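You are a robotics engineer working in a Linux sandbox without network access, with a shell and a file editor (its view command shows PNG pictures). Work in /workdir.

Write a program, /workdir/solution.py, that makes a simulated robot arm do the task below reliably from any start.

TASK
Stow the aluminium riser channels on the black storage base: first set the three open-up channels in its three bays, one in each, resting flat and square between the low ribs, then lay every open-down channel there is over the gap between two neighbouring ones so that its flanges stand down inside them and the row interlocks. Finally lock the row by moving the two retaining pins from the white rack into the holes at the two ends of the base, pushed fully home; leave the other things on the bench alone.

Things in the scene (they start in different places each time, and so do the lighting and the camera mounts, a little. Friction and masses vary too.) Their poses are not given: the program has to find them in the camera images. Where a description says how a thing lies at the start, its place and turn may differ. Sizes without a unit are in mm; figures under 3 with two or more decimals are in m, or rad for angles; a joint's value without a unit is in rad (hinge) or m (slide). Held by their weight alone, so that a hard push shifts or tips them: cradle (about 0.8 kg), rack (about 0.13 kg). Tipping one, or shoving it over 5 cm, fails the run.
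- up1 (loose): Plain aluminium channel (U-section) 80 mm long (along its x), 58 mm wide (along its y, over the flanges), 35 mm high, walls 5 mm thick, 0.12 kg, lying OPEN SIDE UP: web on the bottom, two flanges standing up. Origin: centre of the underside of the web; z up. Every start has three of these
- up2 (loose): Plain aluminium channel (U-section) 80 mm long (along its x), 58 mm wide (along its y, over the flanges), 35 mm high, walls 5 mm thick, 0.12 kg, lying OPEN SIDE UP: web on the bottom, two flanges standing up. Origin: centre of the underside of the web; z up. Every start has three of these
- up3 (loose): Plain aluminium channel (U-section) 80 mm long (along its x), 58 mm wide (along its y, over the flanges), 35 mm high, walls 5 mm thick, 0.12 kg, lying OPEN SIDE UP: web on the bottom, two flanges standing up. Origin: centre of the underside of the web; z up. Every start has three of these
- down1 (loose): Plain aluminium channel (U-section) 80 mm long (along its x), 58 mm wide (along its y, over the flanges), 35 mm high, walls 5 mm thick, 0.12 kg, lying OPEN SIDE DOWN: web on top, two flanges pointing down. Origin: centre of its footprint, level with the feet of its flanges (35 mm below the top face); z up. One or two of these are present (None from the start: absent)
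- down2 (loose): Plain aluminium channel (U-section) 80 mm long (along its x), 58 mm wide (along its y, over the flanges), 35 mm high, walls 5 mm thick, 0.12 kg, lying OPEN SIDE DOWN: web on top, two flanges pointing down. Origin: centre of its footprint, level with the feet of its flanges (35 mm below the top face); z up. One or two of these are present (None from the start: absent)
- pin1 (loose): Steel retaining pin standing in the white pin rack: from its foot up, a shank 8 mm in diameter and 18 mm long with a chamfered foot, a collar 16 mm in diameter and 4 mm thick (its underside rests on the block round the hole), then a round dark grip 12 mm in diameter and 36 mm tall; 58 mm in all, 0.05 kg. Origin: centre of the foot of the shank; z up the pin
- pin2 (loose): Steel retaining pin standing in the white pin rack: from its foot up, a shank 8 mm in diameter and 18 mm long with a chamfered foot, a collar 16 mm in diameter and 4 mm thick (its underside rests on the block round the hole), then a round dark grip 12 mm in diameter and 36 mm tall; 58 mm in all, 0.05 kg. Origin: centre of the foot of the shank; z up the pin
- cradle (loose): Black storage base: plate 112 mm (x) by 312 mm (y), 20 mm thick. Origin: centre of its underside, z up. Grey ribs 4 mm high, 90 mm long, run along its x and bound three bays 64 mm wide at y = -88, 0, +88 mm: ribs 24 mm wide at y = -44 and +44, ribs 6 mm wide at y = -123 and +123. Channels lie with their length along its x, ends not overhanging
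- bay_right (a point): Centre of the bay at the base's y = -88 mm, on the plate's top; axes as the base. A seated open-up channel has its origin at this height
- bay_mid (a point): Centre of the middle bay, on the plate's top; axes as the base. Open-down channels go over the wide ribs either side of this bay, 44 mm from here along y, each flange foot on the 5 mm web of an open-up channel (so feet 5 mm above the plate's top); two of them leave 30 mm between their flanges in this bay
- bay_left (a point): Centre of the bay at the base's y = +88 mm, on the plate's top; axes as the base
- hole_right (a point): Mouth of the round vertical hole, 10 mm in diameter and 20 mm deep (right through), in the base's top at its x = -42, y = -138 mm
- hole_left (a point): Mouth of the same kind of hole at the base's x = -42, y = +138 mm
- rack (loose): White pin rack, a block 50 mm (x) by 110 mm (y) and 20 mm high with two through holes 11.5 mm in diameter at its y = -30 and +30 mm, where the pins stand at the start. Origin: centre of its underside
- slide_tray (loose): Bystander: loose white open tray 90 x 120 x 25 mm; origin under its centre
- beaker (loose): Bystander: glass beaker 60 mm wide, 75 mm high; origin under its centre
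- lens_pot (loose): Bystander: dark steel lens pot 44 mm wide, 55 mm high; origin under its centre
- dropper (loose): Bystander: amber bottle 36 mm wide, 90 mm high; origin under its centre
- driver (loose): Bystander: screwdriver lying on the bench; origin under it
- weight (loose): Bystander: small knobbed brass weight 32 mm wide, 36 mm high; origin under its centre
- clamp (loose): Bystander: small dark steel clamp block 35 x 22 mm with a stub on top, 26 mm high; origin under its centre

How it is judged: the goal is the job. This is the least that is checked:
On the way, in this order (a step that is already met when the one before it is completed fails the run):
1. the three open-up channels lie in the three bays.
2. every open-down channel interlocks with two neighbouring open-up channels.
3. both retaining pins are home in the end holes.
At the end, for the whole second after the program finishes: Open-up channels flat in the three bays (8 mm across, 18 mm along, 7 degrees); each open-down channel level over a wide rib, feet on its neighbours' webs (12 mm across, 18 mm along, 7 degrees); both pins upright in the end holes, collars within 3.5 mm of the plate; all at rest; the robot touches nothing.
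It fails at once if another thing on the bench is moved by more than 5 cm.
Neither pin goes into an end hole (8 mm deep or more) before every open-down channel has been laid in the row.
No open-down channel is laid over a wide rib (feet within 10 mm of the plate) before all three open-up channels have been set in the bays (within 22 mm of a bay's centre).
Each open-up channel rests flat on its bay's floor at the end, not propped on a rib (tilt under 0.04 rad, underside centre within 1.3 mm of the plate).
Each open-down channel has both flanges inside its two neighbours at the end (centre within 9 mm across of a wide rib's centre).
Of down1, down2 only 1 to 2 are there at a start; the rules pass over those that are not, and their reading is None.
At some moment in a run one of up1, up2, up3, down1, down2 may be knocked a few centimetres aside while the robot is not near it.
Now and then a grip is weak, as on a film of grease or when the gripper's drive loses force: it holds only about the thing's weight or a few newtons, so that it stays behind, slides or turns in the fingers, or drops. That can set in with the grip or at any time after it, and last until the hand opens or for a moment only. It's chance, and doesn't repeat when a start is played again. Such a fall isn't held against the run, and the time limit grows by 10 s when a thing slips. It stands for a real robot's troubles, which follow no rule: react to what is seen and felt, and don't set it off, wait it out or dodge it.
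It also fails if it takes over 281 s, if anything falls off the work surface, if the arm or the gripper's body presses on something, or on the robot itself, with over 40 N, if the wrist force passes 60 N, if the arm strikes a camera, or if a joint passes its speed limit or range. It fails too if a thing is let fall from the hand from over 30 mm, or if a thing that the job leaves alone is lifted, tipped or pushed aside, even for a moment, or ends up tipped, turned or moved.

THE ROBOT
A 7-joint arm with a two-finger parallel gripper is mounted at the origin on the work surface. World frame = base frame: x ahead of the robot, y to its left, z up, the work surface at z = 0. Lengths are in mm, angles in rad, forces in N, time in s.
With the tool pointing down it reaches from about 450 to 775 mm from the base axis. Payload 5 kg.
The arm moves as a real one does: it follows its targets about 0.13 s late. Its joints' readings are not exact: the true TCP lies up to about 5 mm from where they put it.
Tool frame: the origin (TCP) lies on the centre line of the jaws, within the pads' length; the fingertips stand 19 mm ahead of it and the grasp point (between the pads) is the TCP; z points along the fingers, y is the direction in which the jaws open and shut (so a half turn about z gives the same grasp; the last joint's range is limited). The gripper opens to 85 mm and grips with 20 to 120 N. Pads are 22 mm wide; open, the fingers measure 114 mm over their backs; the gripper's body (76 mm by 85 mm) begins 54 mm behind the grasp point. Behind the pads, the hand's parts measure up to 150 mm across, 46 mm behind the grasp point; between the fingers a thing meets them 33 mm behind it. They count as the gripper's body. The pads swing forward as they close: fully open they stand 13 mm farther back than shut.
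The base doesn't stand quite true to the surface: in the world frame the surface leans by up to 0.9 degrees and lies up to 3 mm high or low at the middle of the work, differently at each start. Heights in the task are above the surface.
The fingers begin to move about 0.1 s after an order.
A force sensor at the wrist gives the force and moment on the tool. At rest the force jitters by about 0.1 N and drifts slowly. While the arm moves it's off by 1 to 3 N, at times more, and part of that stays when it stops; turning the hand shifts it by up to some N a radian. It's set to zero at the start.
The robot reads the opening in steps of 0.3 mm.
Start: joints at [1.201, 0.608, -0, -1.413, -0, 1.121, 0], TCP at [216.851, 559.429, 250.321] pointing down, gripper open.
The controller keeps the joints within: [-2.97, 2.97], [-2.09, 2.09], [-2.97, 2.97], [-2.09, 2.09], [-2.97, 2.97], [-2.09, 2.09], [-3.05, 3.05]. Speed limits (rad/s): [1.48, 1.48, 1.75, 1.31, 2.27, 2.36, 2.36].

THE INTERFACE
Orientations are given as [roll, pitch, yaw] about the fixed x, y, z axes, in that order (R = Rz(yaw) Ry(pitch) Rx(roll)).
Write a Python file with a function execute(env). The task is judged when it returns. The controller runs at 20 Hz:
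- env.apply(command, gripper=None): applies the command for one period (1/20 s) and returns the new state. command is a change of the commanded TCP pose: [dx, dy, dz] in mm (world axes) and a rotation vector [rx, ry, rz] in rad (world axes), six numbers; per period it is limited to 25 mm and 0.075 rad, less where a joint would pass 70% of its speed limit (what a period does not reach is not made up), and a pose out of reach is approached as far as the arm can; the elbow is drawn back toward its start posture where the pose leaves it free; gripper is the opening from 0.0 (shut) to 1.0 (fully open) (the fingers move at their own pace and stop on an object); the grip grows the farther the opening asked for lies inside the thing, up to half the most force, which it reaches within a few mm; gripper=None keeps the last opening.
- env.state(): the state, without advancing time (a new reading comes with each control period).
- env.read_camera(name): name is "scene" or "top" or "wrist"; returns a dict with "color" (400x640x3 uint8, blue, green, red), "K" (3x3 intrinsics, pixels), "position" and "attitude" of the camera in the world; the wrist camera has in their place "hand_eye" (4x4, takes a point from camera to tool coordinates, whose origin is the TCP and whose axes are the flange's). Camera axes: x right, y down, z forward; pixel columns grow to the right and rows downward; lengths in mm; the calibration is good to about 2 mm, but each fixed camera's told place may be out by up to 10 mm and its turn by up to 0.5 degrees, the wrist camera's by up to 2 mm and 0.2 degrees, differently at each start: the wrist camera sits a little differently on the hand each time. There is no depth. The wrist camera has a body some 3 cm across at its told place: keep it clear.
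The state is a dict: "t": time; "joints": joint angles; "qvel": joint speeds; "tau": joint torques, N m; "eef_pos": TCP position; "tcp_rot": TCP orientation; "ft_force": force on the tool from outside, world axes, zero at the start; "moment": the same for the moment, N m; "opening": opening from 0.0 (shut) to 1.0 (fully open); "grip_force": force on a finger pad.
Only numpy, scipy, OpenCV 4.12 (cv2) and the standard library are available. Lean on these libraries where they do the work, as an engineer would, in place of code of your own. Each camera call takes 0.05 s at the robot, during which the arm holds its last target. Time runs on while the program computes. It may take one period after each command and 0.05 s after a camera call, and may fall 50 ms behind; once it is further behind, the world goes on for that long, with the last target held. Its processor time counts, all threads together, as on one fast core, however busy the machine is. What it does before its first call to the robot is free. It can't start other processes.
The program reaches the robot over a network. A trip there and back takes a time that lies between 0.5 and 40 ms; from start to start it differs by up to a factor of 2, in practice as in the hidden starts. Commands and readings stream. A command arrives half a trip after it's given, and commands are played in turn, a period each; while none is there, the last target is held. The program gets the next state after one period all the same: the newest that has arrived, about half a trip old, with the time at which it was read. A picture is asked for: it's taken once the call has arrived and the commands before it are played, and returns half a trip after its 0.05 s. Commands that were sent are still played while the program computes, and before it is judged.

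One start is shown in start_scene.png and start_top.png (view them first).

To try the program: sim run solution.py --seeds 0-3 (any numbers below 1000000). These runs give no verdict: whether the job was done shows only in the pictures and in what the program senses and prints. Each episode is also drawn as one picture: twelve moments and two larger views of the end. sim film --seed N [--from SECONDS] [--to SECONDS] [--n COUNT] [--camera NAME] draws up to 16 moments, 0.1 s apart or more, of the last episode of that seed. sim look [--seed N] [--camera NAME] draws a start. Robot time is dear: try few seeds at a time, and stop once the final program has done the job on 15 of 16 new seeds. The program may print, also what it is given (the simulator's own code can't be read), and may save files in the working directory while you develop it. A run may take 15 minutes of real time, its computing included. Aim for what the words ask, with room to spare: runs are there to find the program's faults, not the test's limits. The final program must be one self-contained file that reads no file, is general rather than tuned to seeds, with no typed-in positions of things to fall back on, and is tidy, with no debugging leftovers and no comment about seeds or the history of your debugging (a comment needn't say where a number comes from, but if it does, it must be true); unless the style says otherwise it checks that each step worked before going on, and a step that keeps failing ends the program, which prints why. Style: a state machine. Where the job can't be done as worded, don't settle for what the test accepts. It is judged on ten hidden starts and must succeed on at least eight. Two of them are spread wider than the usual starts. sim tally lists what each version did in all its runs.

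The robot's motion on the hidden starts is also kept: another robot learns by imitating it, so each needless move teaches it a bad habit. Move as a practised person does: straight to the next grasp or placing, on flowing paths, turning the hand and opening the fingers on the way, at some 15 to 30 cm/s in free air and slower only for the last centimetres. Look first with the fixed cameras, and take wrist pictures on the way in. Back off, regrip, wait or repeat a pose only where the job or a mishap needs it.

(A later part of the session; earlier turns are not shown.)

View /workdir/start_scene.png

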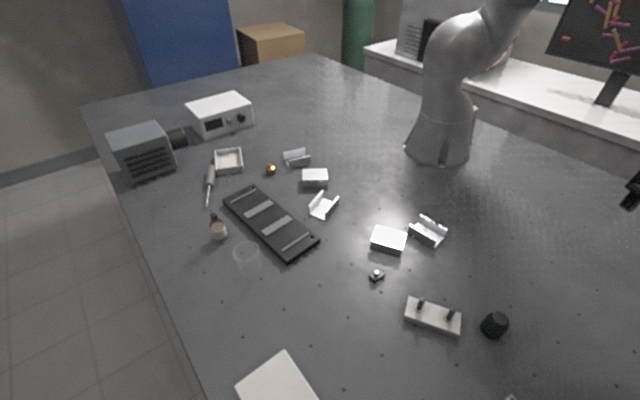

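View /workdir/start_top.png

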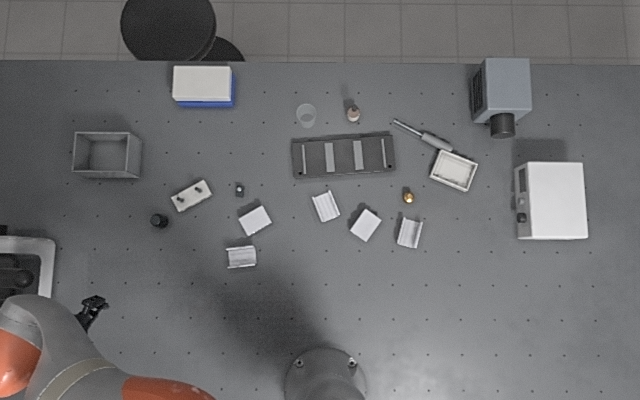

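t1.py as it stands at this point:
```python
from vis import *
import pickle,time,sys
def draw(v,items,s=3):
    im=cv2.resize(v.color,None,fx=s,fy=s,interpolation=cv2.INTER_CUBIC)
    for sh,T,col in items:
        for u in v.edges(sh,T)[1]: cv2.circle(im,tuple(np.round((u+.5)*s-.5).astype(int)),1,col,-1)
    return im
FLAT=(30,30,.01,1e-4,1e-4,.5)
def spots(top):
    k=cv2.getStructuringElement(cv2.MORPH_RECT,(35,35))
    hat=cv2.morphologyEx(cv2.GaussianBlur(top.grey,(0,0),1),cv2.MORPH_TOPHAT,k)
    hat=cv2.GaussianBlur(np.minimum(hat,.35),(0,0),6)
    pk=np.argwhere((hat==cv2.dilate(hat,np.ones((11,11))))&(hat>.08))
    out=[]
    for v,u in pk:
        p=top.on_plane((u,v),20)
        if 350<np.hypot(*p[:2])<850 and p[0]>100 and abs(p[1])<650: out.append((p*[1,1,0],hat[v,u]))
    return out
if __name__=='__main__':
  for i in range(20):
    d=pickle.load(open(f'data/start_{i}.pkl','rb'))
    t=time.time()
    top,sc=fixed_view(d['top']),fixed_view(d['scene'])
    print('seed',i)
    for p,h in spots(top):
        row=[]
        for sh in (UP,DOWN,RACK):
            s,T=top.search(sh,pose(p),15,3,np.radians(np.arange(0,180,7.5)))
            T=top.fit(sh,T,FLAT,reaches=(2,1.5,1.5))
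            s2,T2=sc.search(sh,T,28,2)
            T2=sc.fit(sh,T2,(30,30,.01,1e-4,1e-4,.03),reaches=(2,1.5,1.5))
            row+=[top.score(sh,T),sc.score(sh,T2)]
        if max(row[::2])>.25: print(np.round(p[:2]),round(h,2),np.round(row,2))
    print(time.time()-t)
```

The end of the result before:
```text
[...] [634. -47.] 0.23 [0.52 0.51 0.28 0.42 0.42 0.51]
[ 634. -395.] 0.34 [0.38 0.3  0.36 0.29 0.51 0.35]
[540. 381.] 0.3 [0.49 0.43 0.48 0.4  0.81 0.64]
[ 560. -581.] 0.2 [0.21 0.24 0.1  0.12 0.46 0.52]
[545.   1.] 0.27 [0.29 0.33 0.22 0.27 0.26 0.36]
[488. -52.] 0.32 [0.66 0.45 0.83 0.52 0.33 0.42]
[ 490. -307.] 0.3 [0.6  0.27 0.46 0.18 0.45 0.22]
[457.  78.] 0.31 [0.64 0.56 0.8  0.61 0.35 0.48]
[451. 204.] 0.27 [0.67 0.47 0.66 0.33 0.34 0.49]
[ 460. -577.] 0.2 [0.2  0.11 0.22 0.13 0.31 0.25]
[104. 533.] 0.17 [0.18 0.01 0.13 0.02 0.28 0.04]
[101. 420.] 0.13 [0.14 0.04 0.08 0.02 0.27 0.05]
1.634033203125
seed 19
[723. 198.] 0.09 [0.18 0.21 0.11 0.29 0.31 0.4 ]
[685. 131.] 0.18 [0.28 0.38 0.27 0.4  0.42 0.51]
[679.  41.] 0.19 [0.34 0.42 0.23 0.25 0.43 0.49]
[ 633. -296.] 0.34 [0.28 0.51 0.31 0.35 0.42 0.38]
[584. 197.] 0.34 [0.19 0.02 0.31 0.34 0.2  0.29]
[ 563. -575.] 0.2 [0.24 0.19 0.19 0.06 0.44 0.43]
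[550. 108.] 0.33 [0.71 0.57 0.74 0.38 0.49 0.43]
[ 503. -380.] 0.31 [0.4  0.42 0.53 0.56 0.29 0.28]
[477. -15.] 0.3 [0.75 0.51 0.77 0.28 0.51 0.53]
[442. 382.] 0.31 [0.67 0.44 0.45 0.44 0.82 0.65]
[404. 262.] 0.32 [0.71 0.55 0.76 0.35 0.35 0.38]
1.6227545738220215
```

```bash
cd /workdir; python3 -c "
import cv2,numpy as np,pickle
im=[cv2.resize(pickle.load(open(f'data/start_{i}.pkl','rb'))['top']['color'][130:290,150:490],None,fx=2.8,fy=2.8,interpolation=cv2.INTER_CUBIC) for i in (2,6,12,14,16,17,18,19)]
cv2.imwrite('m1.png',np.vstack([np.hstack(im[i:i+2]) for i in (0,2,4,6)]))"
```

View /workdir/m1.png

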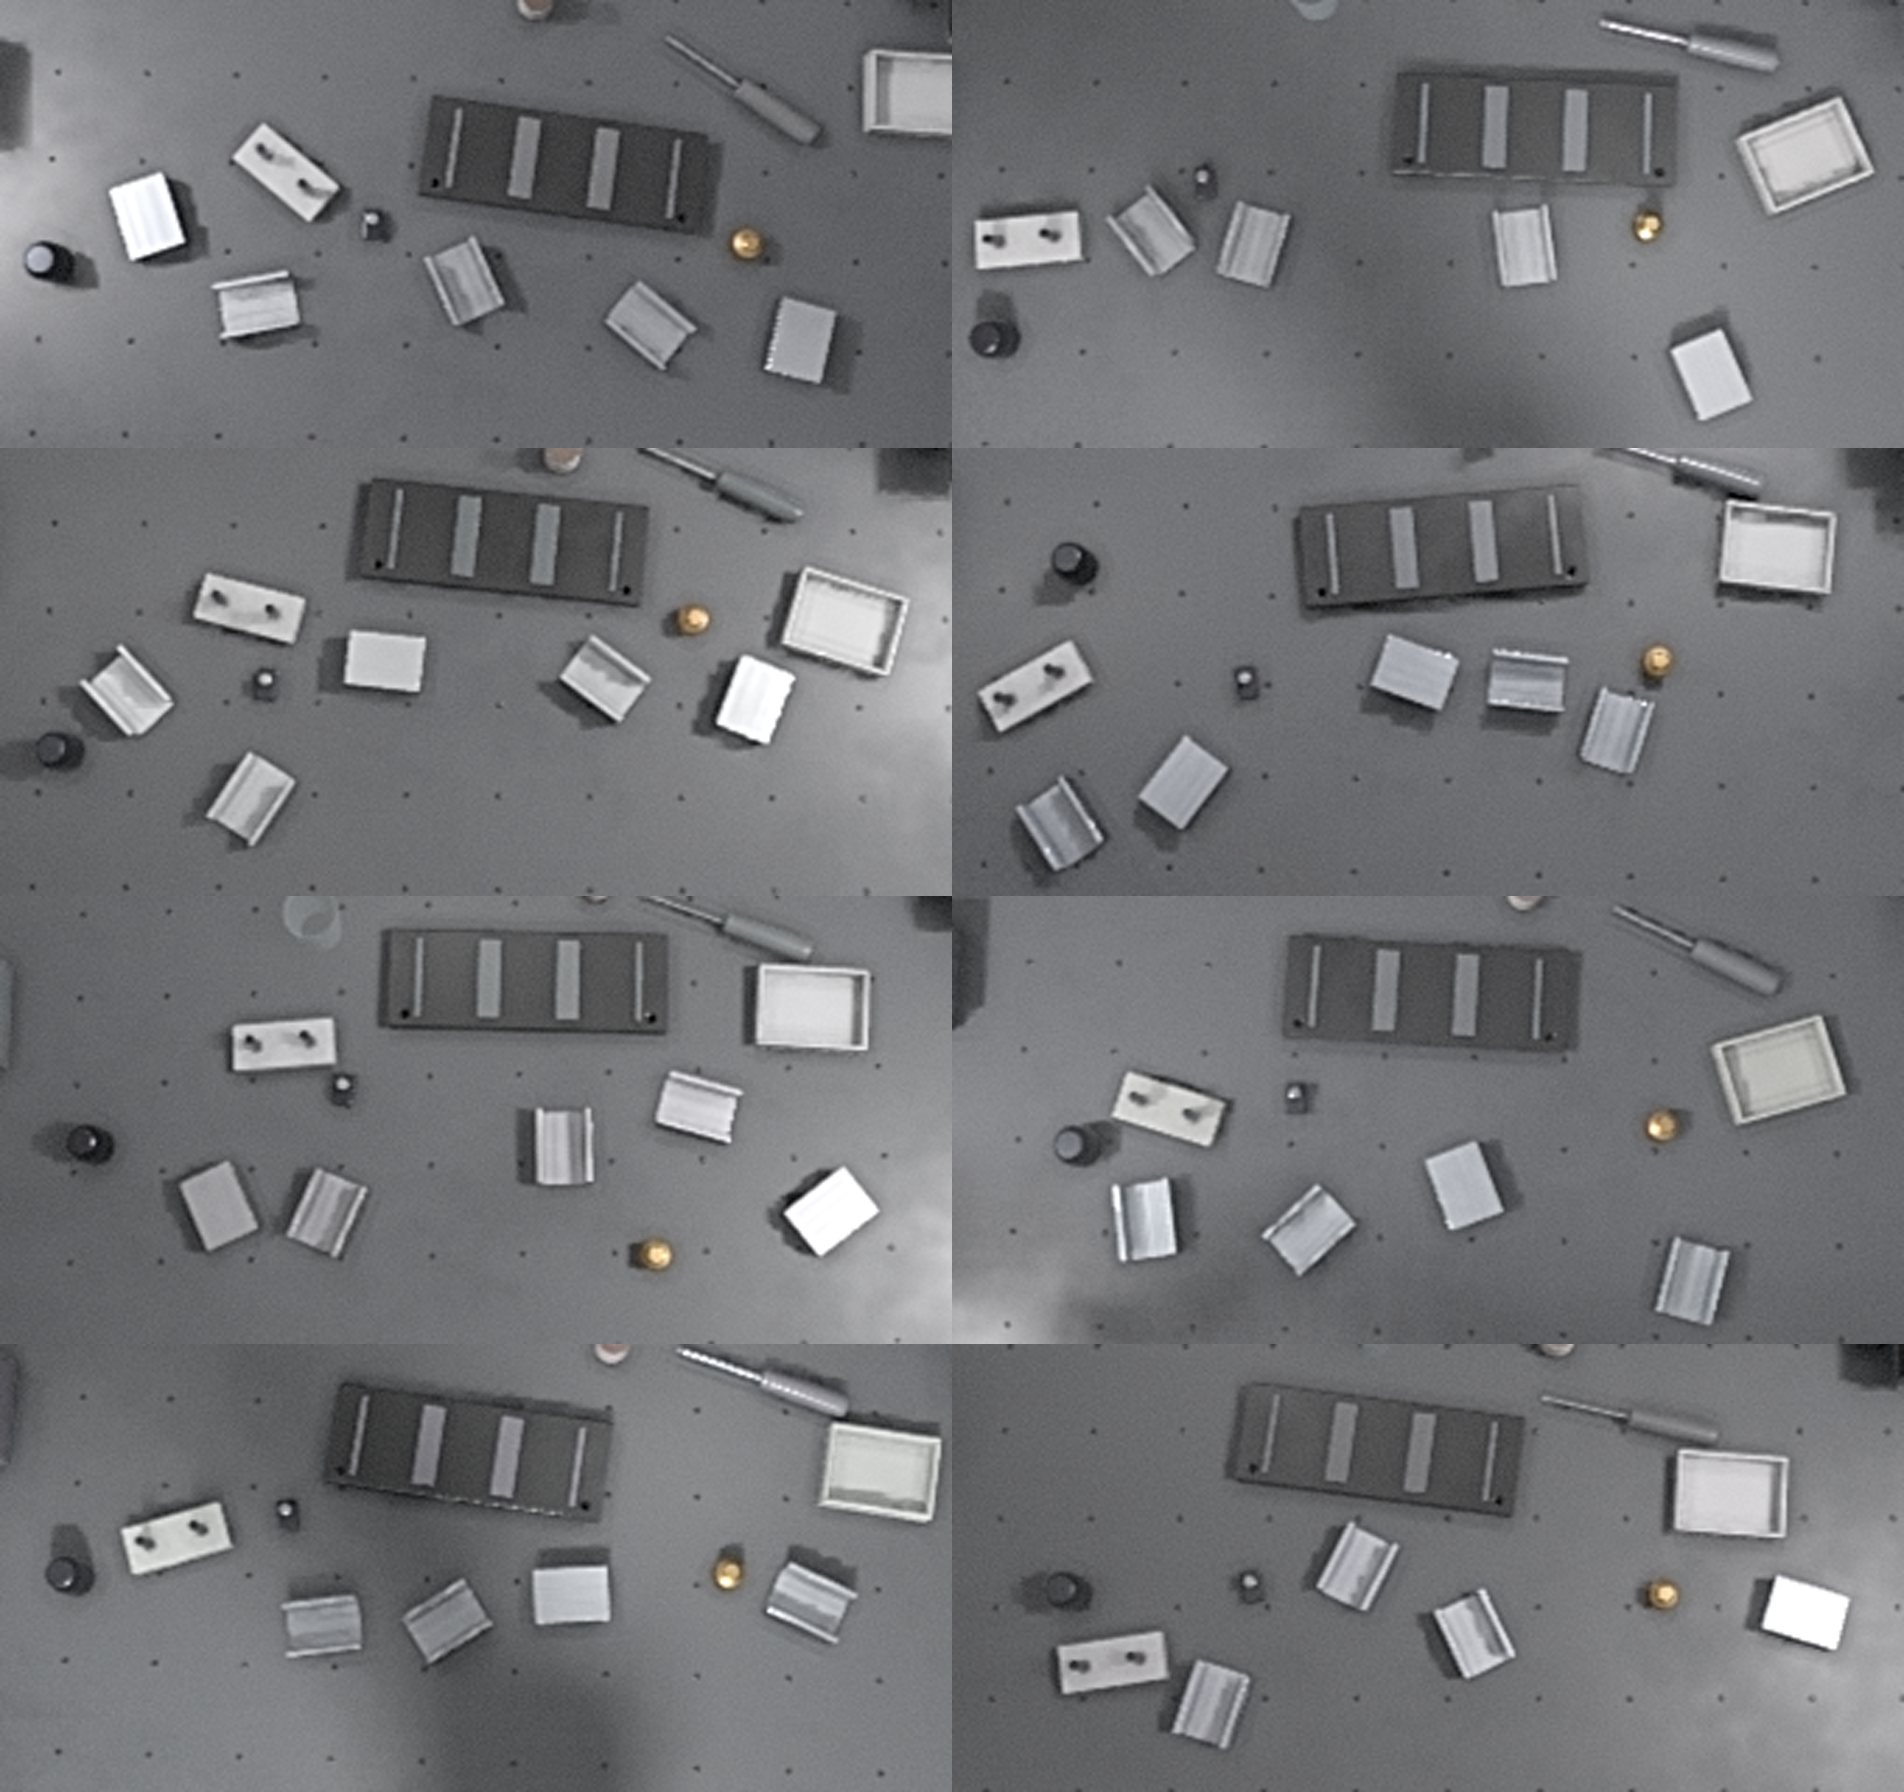

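```bash
cd /workdir; cat >> vis.py <<'E'


def find_outlines(view, rectangles, z, turns, count, area, cell=3.0):
    """Poses at which rectangles (x, y, length, width, +1 bright or -1 dark) show at height z."""
    (x0, x1), (y0, y1) = area
    xs, ys = np.arange(x0, x1, cell), np.arange(y0, y1, cell)
    grid = np.dstack([*np.meshgrid(xs, ys), np.full((len(ys), len(xs)), z)])
    plan = cv2.remap(view.grey, view.project(grid).astype(np.float32), None, cv2.INTER_LINEAR,
                     borderMode=cv2.BORDER_REPLICATE)
    plan = cv2.GaussianBlur(plan, (0, 0), 0.7)
    gx, gy = (cv2.Sobel(plan, cv2.CV_32F, i, 1 - i, scale=1 / 8) for i in (1, 0))
    norm = np.sqrt(gx * gx + gy * gy + 0.025 ** 2)
    gx, gy = gx / norm, gy / norm
    half = int(max(np.hypot(abs(x) + l / 2, abs(y) + w / 2) for x, y, l, w, _ in rectangles) / cell) + 4
    replies = []
    for turn in turns:
        stencil = np.zeros((2 * half + 1,) * 2, np.float32)
        u, v = np.meshgrid(*[np.arange(-half, half + 1) * cell] * 2)
        u, v = u * np.cos(turn) + v * np.sin(turn), v * np.cos(turn) - u * np.sin(turn)
        for x, y, l, w, sign in rectangles:
            inside = np.minimum(l / 2 - abs(u - x), w / 2 - abs(v - y))
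            stencil += sign * np.clip(0.5 + inside / cell, 0, 1)
        kx, ky = (cv2.Sobel(stencil, cv2.CV_32F, i, 1 - i) for i in (1, 0))
        replies.append((cv2.filter2D(gx, -1, kx) + cv2.filter2D(gy, -1, ky)) / np.hypot(kx, ky).sum())
    best, which = np.max(replies, 0), np.argmax(replies, 0)
    found = []
    for _ in range(count):
        i, j = np.unravel_index(best.argmax(), best.shape)
        found.append((float(best[i, j]), pose((xs[j], ys[i], 0), turns[which[i, j]])))
        cv2.circle(best, (int(j), int(i)), int(50 / cell), -1, -1)
    return found


def texture(view, T):
    """Spread of brightness across the top of an open-down channel at T; small if there is one."""
    grid = np.dstack([*np.meshgrid(np.arange(-30, 31, 4), np.arange(-24, 25, 2)), np.full((25, 16), 35)])
    return float(view.sample(view.grey, view.project(apply(T, grid))).mean(1).std())
E
cat > t2.py <<'E'
from t1 import *
AREA=((150,850),(-620,680))
for i in range(20):
    d=pickle.load(open(f'data/start_{i}.pkl','rb'))
    t=time.time()
    top,sc=fixed_view(d['top']),fixed_view(d['scene'])
    half=np.radians(np.arange(0,180,7.5))
    b=find_outlines(top,[(0,0,112,312,-.5)]+[(0,y,90,w,1) for y,w in ((-123,6),(-44,24),(44,24),(123,6))],22,np.radians(np.arange(-90,90,4)),2,AREA)
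    r=find_outlines(top,[(0,0,50,110,1),(0,30,14,14,-1),(0,-30,14,14,-1)],20,half,2,AREA)
    c=find_outlines(top,[(0,0,80,60,1)],28,half,8,AREA)
    B=top.fit(BASE,b[0][1],FLAT,reaches=(3,2,1.5,1.5))
    print('seed',i,'base',np.round([b[0][0],b[1][0],top.score(BASE,B)],2),B[:2,3].round(),np.degrees(yaw_of(B)).round(),'rack',np.round([r[0][0],r[1][0]],2),r[0][1][:2,3],round(time.time()-t,2))
    for s0,T0 in c:
        if np.linalg.norm(T0[:2,3]-r[0][1][:2,3])<50 or s0<.4: continue
        row=[]
        for sh in (UP,DOWN):
            s,T=top.search(sh,T0,7.5,1.5,np.radians([-10,-5,0,5,10,85,90,95]))
            T=top.fit(sh,T,FLAT,reaches=(1.5,1))
            s2,T2=sc.search(sh,T,28,2)
            T2=sc.fit(sh,T2,(30,30,.01,1e-4,1e-4,.03),reaches=(2,1.5,1.5))
            row+=[top.score(sh,T),sc.score(sh,T2)]
        print('  %4d %4d %.2f up %.2f %.2f dn %.2f %.2f tex %.3f'%(*T0[:2,3],s0,*row,texture(top,T)))
E
python3 t2.py
```

```text
seed 0 base [0.78 0.47 0.74] [618.  -0.] -9.0 rack [0.9  0.49] [618. 310.] 1.04
   462  178 0.98 up 0.64 0.46 dn 0.84 0.62 tex 0.011
   429  -65 0.94 up 0.71 0.49 dn 0.82 0.29 tex 0.063
   432 -251 0.89 up 0.61 0.44 dn 0.68 0.22 tex 0.054
   375  415 0.86 up 0.50 0.54 dn 0.46 0.33 tex 0.113
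   654 -341 0.72 up 0.32 0.30 dn 0.44 0.34 tex 0.011
   699  652 0.66 up 0.29 0.00 dn 0.37 0.00 tex 0.012
   594  -95 0.56 up 0.51 0.51 dn 0.46 0.41 tex 0.023
seed 1 base [0.85 0.47 0.75] [610. -38.] 8.0 rack [0.92 0.53] [579. 256.] 1.0
   432  -80 0.96 up 0.64 0.48 dn 0.81 0.59 tex 0.015
   462   46 0.94 up 0.68 0.48 dn 0.84 0.57 tex 0.018
   408  262 0.91 up 0.69 0.51 dn 0.76 0.42 tex 0.058
   492 -323 0.89 up 0.62 0.38 dn 0.58 0.23 tex 0.093
   402 -242 0.84 up 0.59 0.59 dn 0.67 0.54 tex 0.079
   711  649 0.64 up 0.20 0.00 dn 0.27 0.00 tex 0.061
   618 -341 0.63 up 0.33 0.34 dn 0.32 0.32 tex 0.056
   609 -134 0.57 up 0.43 0.46 dn 0.48 0.31 tex 0.019
seed 2 base [0.81 0.45 0.76] [614. -69.] -7.0 rack [0.91 0.5 ] [600. 241.] 1.01
   546  388 0.97 up 0.47 0.25 dn 0.52 0.57 tex 0.022
   420 -326 0.97 up 0.51 0.38 dn 0.64 0.52 tex 0.019
   480   40 0.89 up 0.70 0.59 dn 0.78 0.44 tex 0.107
   453  262 0.89 up 0.69 0.53 dn 0.71 0.51 tex 0.140
   435 -161 0.87 up 0.67 0.53 dn 0.78 0.37 tex 0.067
   687 -473 0.71 up 0.26 0.14 dn 0.48 0.33 tex 0.014
   690  646 0.67 up 0.28 0.00 dn 0.47 0.00 tex 0.012
   588 -164 0.60 up 0.49 0.44 dn 0.56 0.40 tex 0.026
seed 3 base [0.68 0.38 0.85] [676. -66.] 1.0 rack [0.87 0.56] [552. 373.] 1.0
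   561 -116 0.95 up 0.62 0.42 dn 0.75 0.57 tex 0.015
   480  121 0.92 up 0.62 0.52 dn 0.69 0.38 tex 0.085
   465 -188 0.92 up 0.75 0.43 dn 0.72 0.29 tex 0.134
   345  274 0.90 up 0.68 0.51 dn 0.72 0.33 tex 0.072
   660  643 0.77 up 0.50 0.00 dn 0.35 0.00 tex 0.022
   603 -380 0.74 up 0.32 0.23 dn 0.48 0.25 tex 0.012
   663 -164 0.65 up 0.44 0.45 dn 0.41 0.30 tex 0.027
   657   31 0.62 up 0.56 0.38 dn 0.49 0.22 tex 0.013
seed 4 base [0.81 0.46 0.58] [670. -67.] -7.0 rack [0.9  0.54] [600. 214.] 1.05
   486  208 0.98 up 0.66 0.37 dn 0.81 0.59 tex 0.026
   345 -254 0.95 up 0.71 0.45 dn 0.78 0.26 tex 0.050
   546   85 0.92 up 0.66 0.53 dn 0.72 0.40 tex 0.084
   414  124 0.92 up 0.70 0.54 dn 0.82 0.41 tex 0.074
   675  643 0.67 up 0.24 0.00 dn 0.41 0.00 tex 0.011
   588 -332 0.60 up 0.27 0.20 dn 0.44 0.32 tex 0.007
   660 -164 0.60 up 0.39 0.47 dn 0.34 0.41 tex 0.080
   684   28 0.59 up 0.41 0.41 dn 0.44 0.43 tex 0.019
seed 5 base [0.8  0.44 0.77] [682.  60.] -4.0 rack [0.92 0.52] [609. 304.] 1.0
   477  391 0.98 up 0.54 0.35 dn 0.69 0.59 tex 0.016
   504  136 0.95 up 0.65 0.38 dn 0.78 0.61 tex 0.017
   462  -20 0.92 up 0.68 0.54 dn 0.77 0.38 tex 0.103
   384 -251 0.91 up 0.68 0.49 dn 0.68 0.35 tex 0.107
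   510 -233 0.81 up 0.60 0.54 dn 0.66 0.40 tex 0.083
   579 -368 0.67 up 0.31 0.23 dn 0.49 0.36 tex 0.002
   693  637 0.66 up 0.20 0.00 dn 0.32 0.00 tex 0.006
   594 -596 0.53 up 0.23 0.38 dn 0.21 0.43 tex 0.492
seed 6 base [0.81 0.44 0.68] [649. -95.] -3.0 rack [0.91 0.5 ] [516. 457.] 1.03
   381 -284 0.98 up 0.62 0.30 dn 0.72 0.48 tex 0.013
   513  211 0.94 up 0.67 0.57 dn 0.76 0.38 tex 0.067
   516  -83 0.94 up 0.64 0.52 dn 0.80 0.36 tex 0.051
   522  319 0.86 up 0.59 0.66 dn 0.61 0.53 tex 0.113
   621 -386 0.72 up 0.38 0.47 dn 0.44 0.33 tex 0.006
   654  631 0.55 up 0.30 0.00 dn 0.38 0.00 tex 0.048
   666 -113 0.54 up 0.17 0.19 dn 0.17 0.30 tex 0.010
seed 7 base [0.69 0.36 0.54] [636. -39.] -4.0 rack [0.93 0.51] [594. 265.] 1.01
   480  241 0.96 up 0.59 0.47 dn 0.74 0.63 tex 0.016
   420 -362 0.92 up 0.62 0.52 dn 0.65 0.43 tex 0.091
   429 -197 0.90 up 0.69 0.39 dn 0.67 0.47 tex 0.112
   342  271 0.84 up 0.66 0.46 dn 0.62 0.35 tex 0.169
   657 -359 0.73 up 0.33 0.25 dn 0.45 0.20 tex 0.008
   672  637 0.61 up 0.24 0.00 dn 0.32 0.00 tex 0.012
   636   58 0.59 up 0.46 0.39 dn 0.44 0.23 tex 0.018
seed 8 base [0.73 0.48 0.83] [617. -61.] 5.0 rack [0.88 0.52] [546. 391.] 1.01
   465  181 0.97 up 0.64 0.30 dn 0.83 0.52 tex 0.015
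   384 -392 0.93 up 0.61 0.57 dn 0.49 0.34 tex 0.063
   342  256 0.88 up 0.72 0.49 dn 0.70 0.34 tex 0.120
   402 -230 0.88 up 0.68 0.64 dn 0.70 0.47 tex 0.186
   633 -362 0.68 up 0.35 0.32 dn 0.47 0.21 tex 0.009
   621   37 0.61 up 0.41 0.38 dn 0.45 0.24 tex 0.027
   636  -41 0.59 up 0.21 0.11 dn 0.30 0.28 tex 0.029
seed 9 base [0.84 0.49 0.77] [672.   8.] 5.0 rack [0.92 0.49] [486. 271.] 1.01
   420  199 0.98 up 0.66 0.45 dn 0.83 0.62 tex 0.037
   534 -275 0.89 up 0.63 0.39 dn 0.61 0.24 tex 0.102
   480 -137 0.88 up 0.62 0.55 dn 0.74 0.42 tex 0.043
   489   91 0.87 up 0.69 0.45 dn 0.78 0.33 tex 0.085
   651 -386 0.70 up 0.32 0.17 dn 0.41 0.18 tex 0.011
   696  649 0.64 up 0.25 0.00 dn 0.34 0.00 tex 0.007
   669  -89 0.55 up 0.49 0.51 dn 0.47 0.40 tex 0.021
seed 10 base [0.82 0.4  0.71] [603. -89.] -6.0 rack [0.91 0.51] [579. 331.] 1.01
   327  373 0.97 up 0.45 0.42 dn 0.56 0.62 tex 0.019
   420  -35 0.94 up 0.56 0.63 dn 0.78 0.61 tex 0.038
   426  160 0.92 up 0.59 0.57 dn 0.81 0.56 tex 0.052
   429 -200 0.92 up 0.61 0.56 dn 0.70 0.40 tex 0.055
   546 -344 0.69 up 0.30 0.28 dn 0.41 0.31 tex 0.006
   723  640 0.67 up 0.12 0.00 dn 0.31 0.00 tex 0.006
   621    7 0.53 up 0.31 0.40 dn 0.32 0.32 tex 0.018
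seed 11 base [0.68 0.4  0.55] [665. -79.] -8.0 rack [0.88 0.55] [486. 412.] 1.0
   441 -197 0.95 up 0.69 0.48 dn 0.73 0.30 tex 0.080
   420  244 0.95 up 0.61 0.45 dn 0.81 0.62 tex 0.017
   510  -11 0.94 up 0.65 0.60 dn 0.81 0.41 tex 0.066
   531  253 0.90 up 0.71 0.60 dn 0.76 0.43 tex 0.097
   660 -395 0.65 up 0.29 0.21 dn 0.38 0.23 tex 0.009
   678   16 0.62 up 0.40 0.48 dn 0.46 0.48 tex 0.017
   651 -176 0.60 up 0.34 0.45 dn 0.40 0.47 tex 0.020
   678  -62 0.60 up 0.31 0.18 dn 0.39 0.37 tex 0.014
seed 12 base [0.76 0.44 0.82] [683.   0.] -6.0 rack [0.93 0.49] [606. 283.] 1.04
   546  133 0.97 up 0.66 0.42 dn 0.80 0.60 tex 0.014
   507 -272 0.96 up 0.48 0.59 dn 0.53 0.60 tex 0.018
   399  271 0.94 up 0.70 0.61 dn 0.79 0.42 tex 0.105
   528 -110 0.92 up 0.69 0.58 dn 0.77 0.41 tex 0.167
   507  406 0.87 up 0.64 0.55 dn 0.53 0.31 tex 0.093
   660  -95 0.68 up 0.41 0.39 dn 0.29 0.14 tex 0.017
   582 -380 0.66 up 0.27 0.55 dn 0.28 0.49 tex 0.008
   678  100 0.65 up 0.40 0.36 dn 0.30 0.14 tex 0.014
seed 13 base [0.73 0.43 0.78] [607.  80.] -4.0 rack [0.89 0.49] [540. 319.] 1.0
   357 -287 0.97 up 0.55 0.43 dn 0.70 0.54 tex 0.018
   435   76 0.96 up 0.73 0.56 dn 0.82 0.44 tex 0.108
   435  -32 0.95 up 0.67 0.55 dn 0.79 0.38 tex 0.104
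   405  241 0.90 up 0.71 0.47 dn 0.75 0.33 tex 0.191
   570 -317 0.63 up 0.30 0.32 dn 0.55 0.35 tex 0.002
   684  646 0.62 up 0.31 0.00 dn 0.39 0.00 tex 0.008
   603  178 0.57 up 0.43 0.36 dn 0.50 0.34 tex 0.024
   567 -593 0.52 up 0.21 0.30 dn 0.12 0.31 tex 0.162
seed 14 base [0.63 0.33 0.84] [656.  19.] 7.0 rack [0.93 0.51] [486. 460.] 1.0
   387  292 0.96 up 0.61 0.46 dn 0.77 0.67 tex 0.025
   513   46 0.94 up 0.64 0.36 dn 0.82 0.55 tex 0.018
   453 -173 0.92 up 0.67 0.40 dn 0.77 0.32 tex 0.076
   339  418 0.88 up 0.60 0.54 dn 0.59 0.31 tex 0.120
   507  -74 0.88 up 0.71 0.50 dn 0.73 0.32 tex 0.161
   654  652 0.62 up 0.41 0.00 dn 0.42 0.00 tex 0.043
   654 -320 0.62 up 0.34 0.38 dn 0.44 0.45 tex 0.015
   630  115 0.58 up 0.51 0.38 dn 0.56 0.29 tex 0.017
seed 15 base [0.63 0.31 0.83] [654. 114.] -8.0 rack [0.91 0.51] [549. 265.] 1.02
   483   52 0.97 up 0.68 0.57 dn 0.83 0.69 tex 0.017
   465 -221 0.89 up 0.57 0.40 dn 0.67 0.32 tex 0.063
   450  307 0.84 up 0.68 0.53 dn 0.72 0.50 tex 0.210
   564 -140 0.84 up 0.62 0.46 dn 0.65 0.40 tex 0.241
   561 -344 0.67 up 0.34 0.43 dn 0.46 0.42 tex 0.013
   555 -407 0.56 up 0.38 0.52 dn 0.38 0.40 tex 0.101
   651  211 0.56 up 0.41 0.39 dn 0.41 0.44 tex 0.021
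   627  100 0.55 up 0.32 0.19 dn 0.50 0.19 tex 0.006
seed 16 base [0.69 0.38 0.76] [697. -21.] -2.0 rack [0.89 0.55] [633. 256.] 0.99
   432 -341 0.97 up 0.43 0.40 dn 0.58 0.59 tex 0.004
   453  322 0.96 up 0.54 0.40 dn 0.69 0.60 tex 0.017
   552 -203 0.93 up 0.67 0.59 dn 0.65 0.36 tex 0.091
   444  205 0.90 up 0.73 0.47 dn 0.74 0.33 tex 0.116
   510  -56 0.89 up 0.71 0.53 dn 0.67 0.30 tex 0.166
   597 -614 0.69 up 0.22 0.32 dn 0.15 0.29 tex 0.599
   651 -347 0.66 up 0.31 0.48 dn 0.31 0.37 tex 0.007
   681 -119 0.62 up 0.41 0.34 dn 0.30 0.11 tex 0.008
seed 17 base [0.87 0.48 0.75] [658.  64.] -2.0 rack [0.93 0.58] [525. 343.] 1.01
   447   19 0.97 up 0.63 0.44 dn 0.83 0.58 tex 0.016
   348 -224 0.94 up 0.71 0.41 dn 0.72 0.33 tex 0.082
   399  184 0.93 up 0.66 0.48 dn 0.79 0.49 tex 0.101
   402  361 0.89 up 0.58 0.59 dn 0.58 0.38 tex 0.202
   567 -326 0.64 up 0.29 0.37 dn 0.49 0.34 tex 0.003
   678  649 0.63 up 0.21 0.00 dn 0.36 0.00 tex 0.009
   822 -467 0.53 up 0.25 0.27 dn 0.27 0.02 tex 0.145
seed 18 base [0.79 0.45 0.68] [648.  63.] -6.0 rack [0.9  0.53] [540. 385.] 1.01
   486  -53 0.96 up 0.66 0.45 dn 0.83 0.52 tex 0.021
   456   82 0.88 up 0.63 0.55 dn 0.79 0.61 tex 0.077
   447  214 0.86 up 0.67 0.47 dn 0.66 0.33 tex 0.068
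   486 -311 0.78 up 0.60 0.27 dn 0.47 0.18 tex 0.133
   642  -35 0.65 up 0.42 0.51 dn 0.38 0.39 tex 0.039
   636 -422 0.61 up 0.28 0.53 dn 0.30 0.56 tex 0.071
   624 -359 0.59 up 0.22 0.42 dn 0.42 0.42 tex 0.127
seed 19 base [0.71 0.42 0.73] [681.  86.] -6.0 rack [0.9  0.54] [444. 373.] 1.01
   501 -377 0.96 up 0.41 0.42 dn 0.54 0.56 tex 0.000
   402  262 0.93 up 0.72 0.56 dn 0.75 0.35 tex 0.112
   477  -20 0.90 up 0.75 0.51 dn 0.77 0.27 tex 0.172
   549  109 0.88 up 0.71 0.57 dn 0.74 0.39 tex 0.128
   621 -299 0.63 up 0.23 0.22 dn 0.31 0.35 tex 0.009
   684  184 0.59 up 0.40 0.33 dn 0.39 0.39 tex 0.019
   657   -8 0.56 up 0.50 0.43 dn 0.50 0.49 tex 0.020
```

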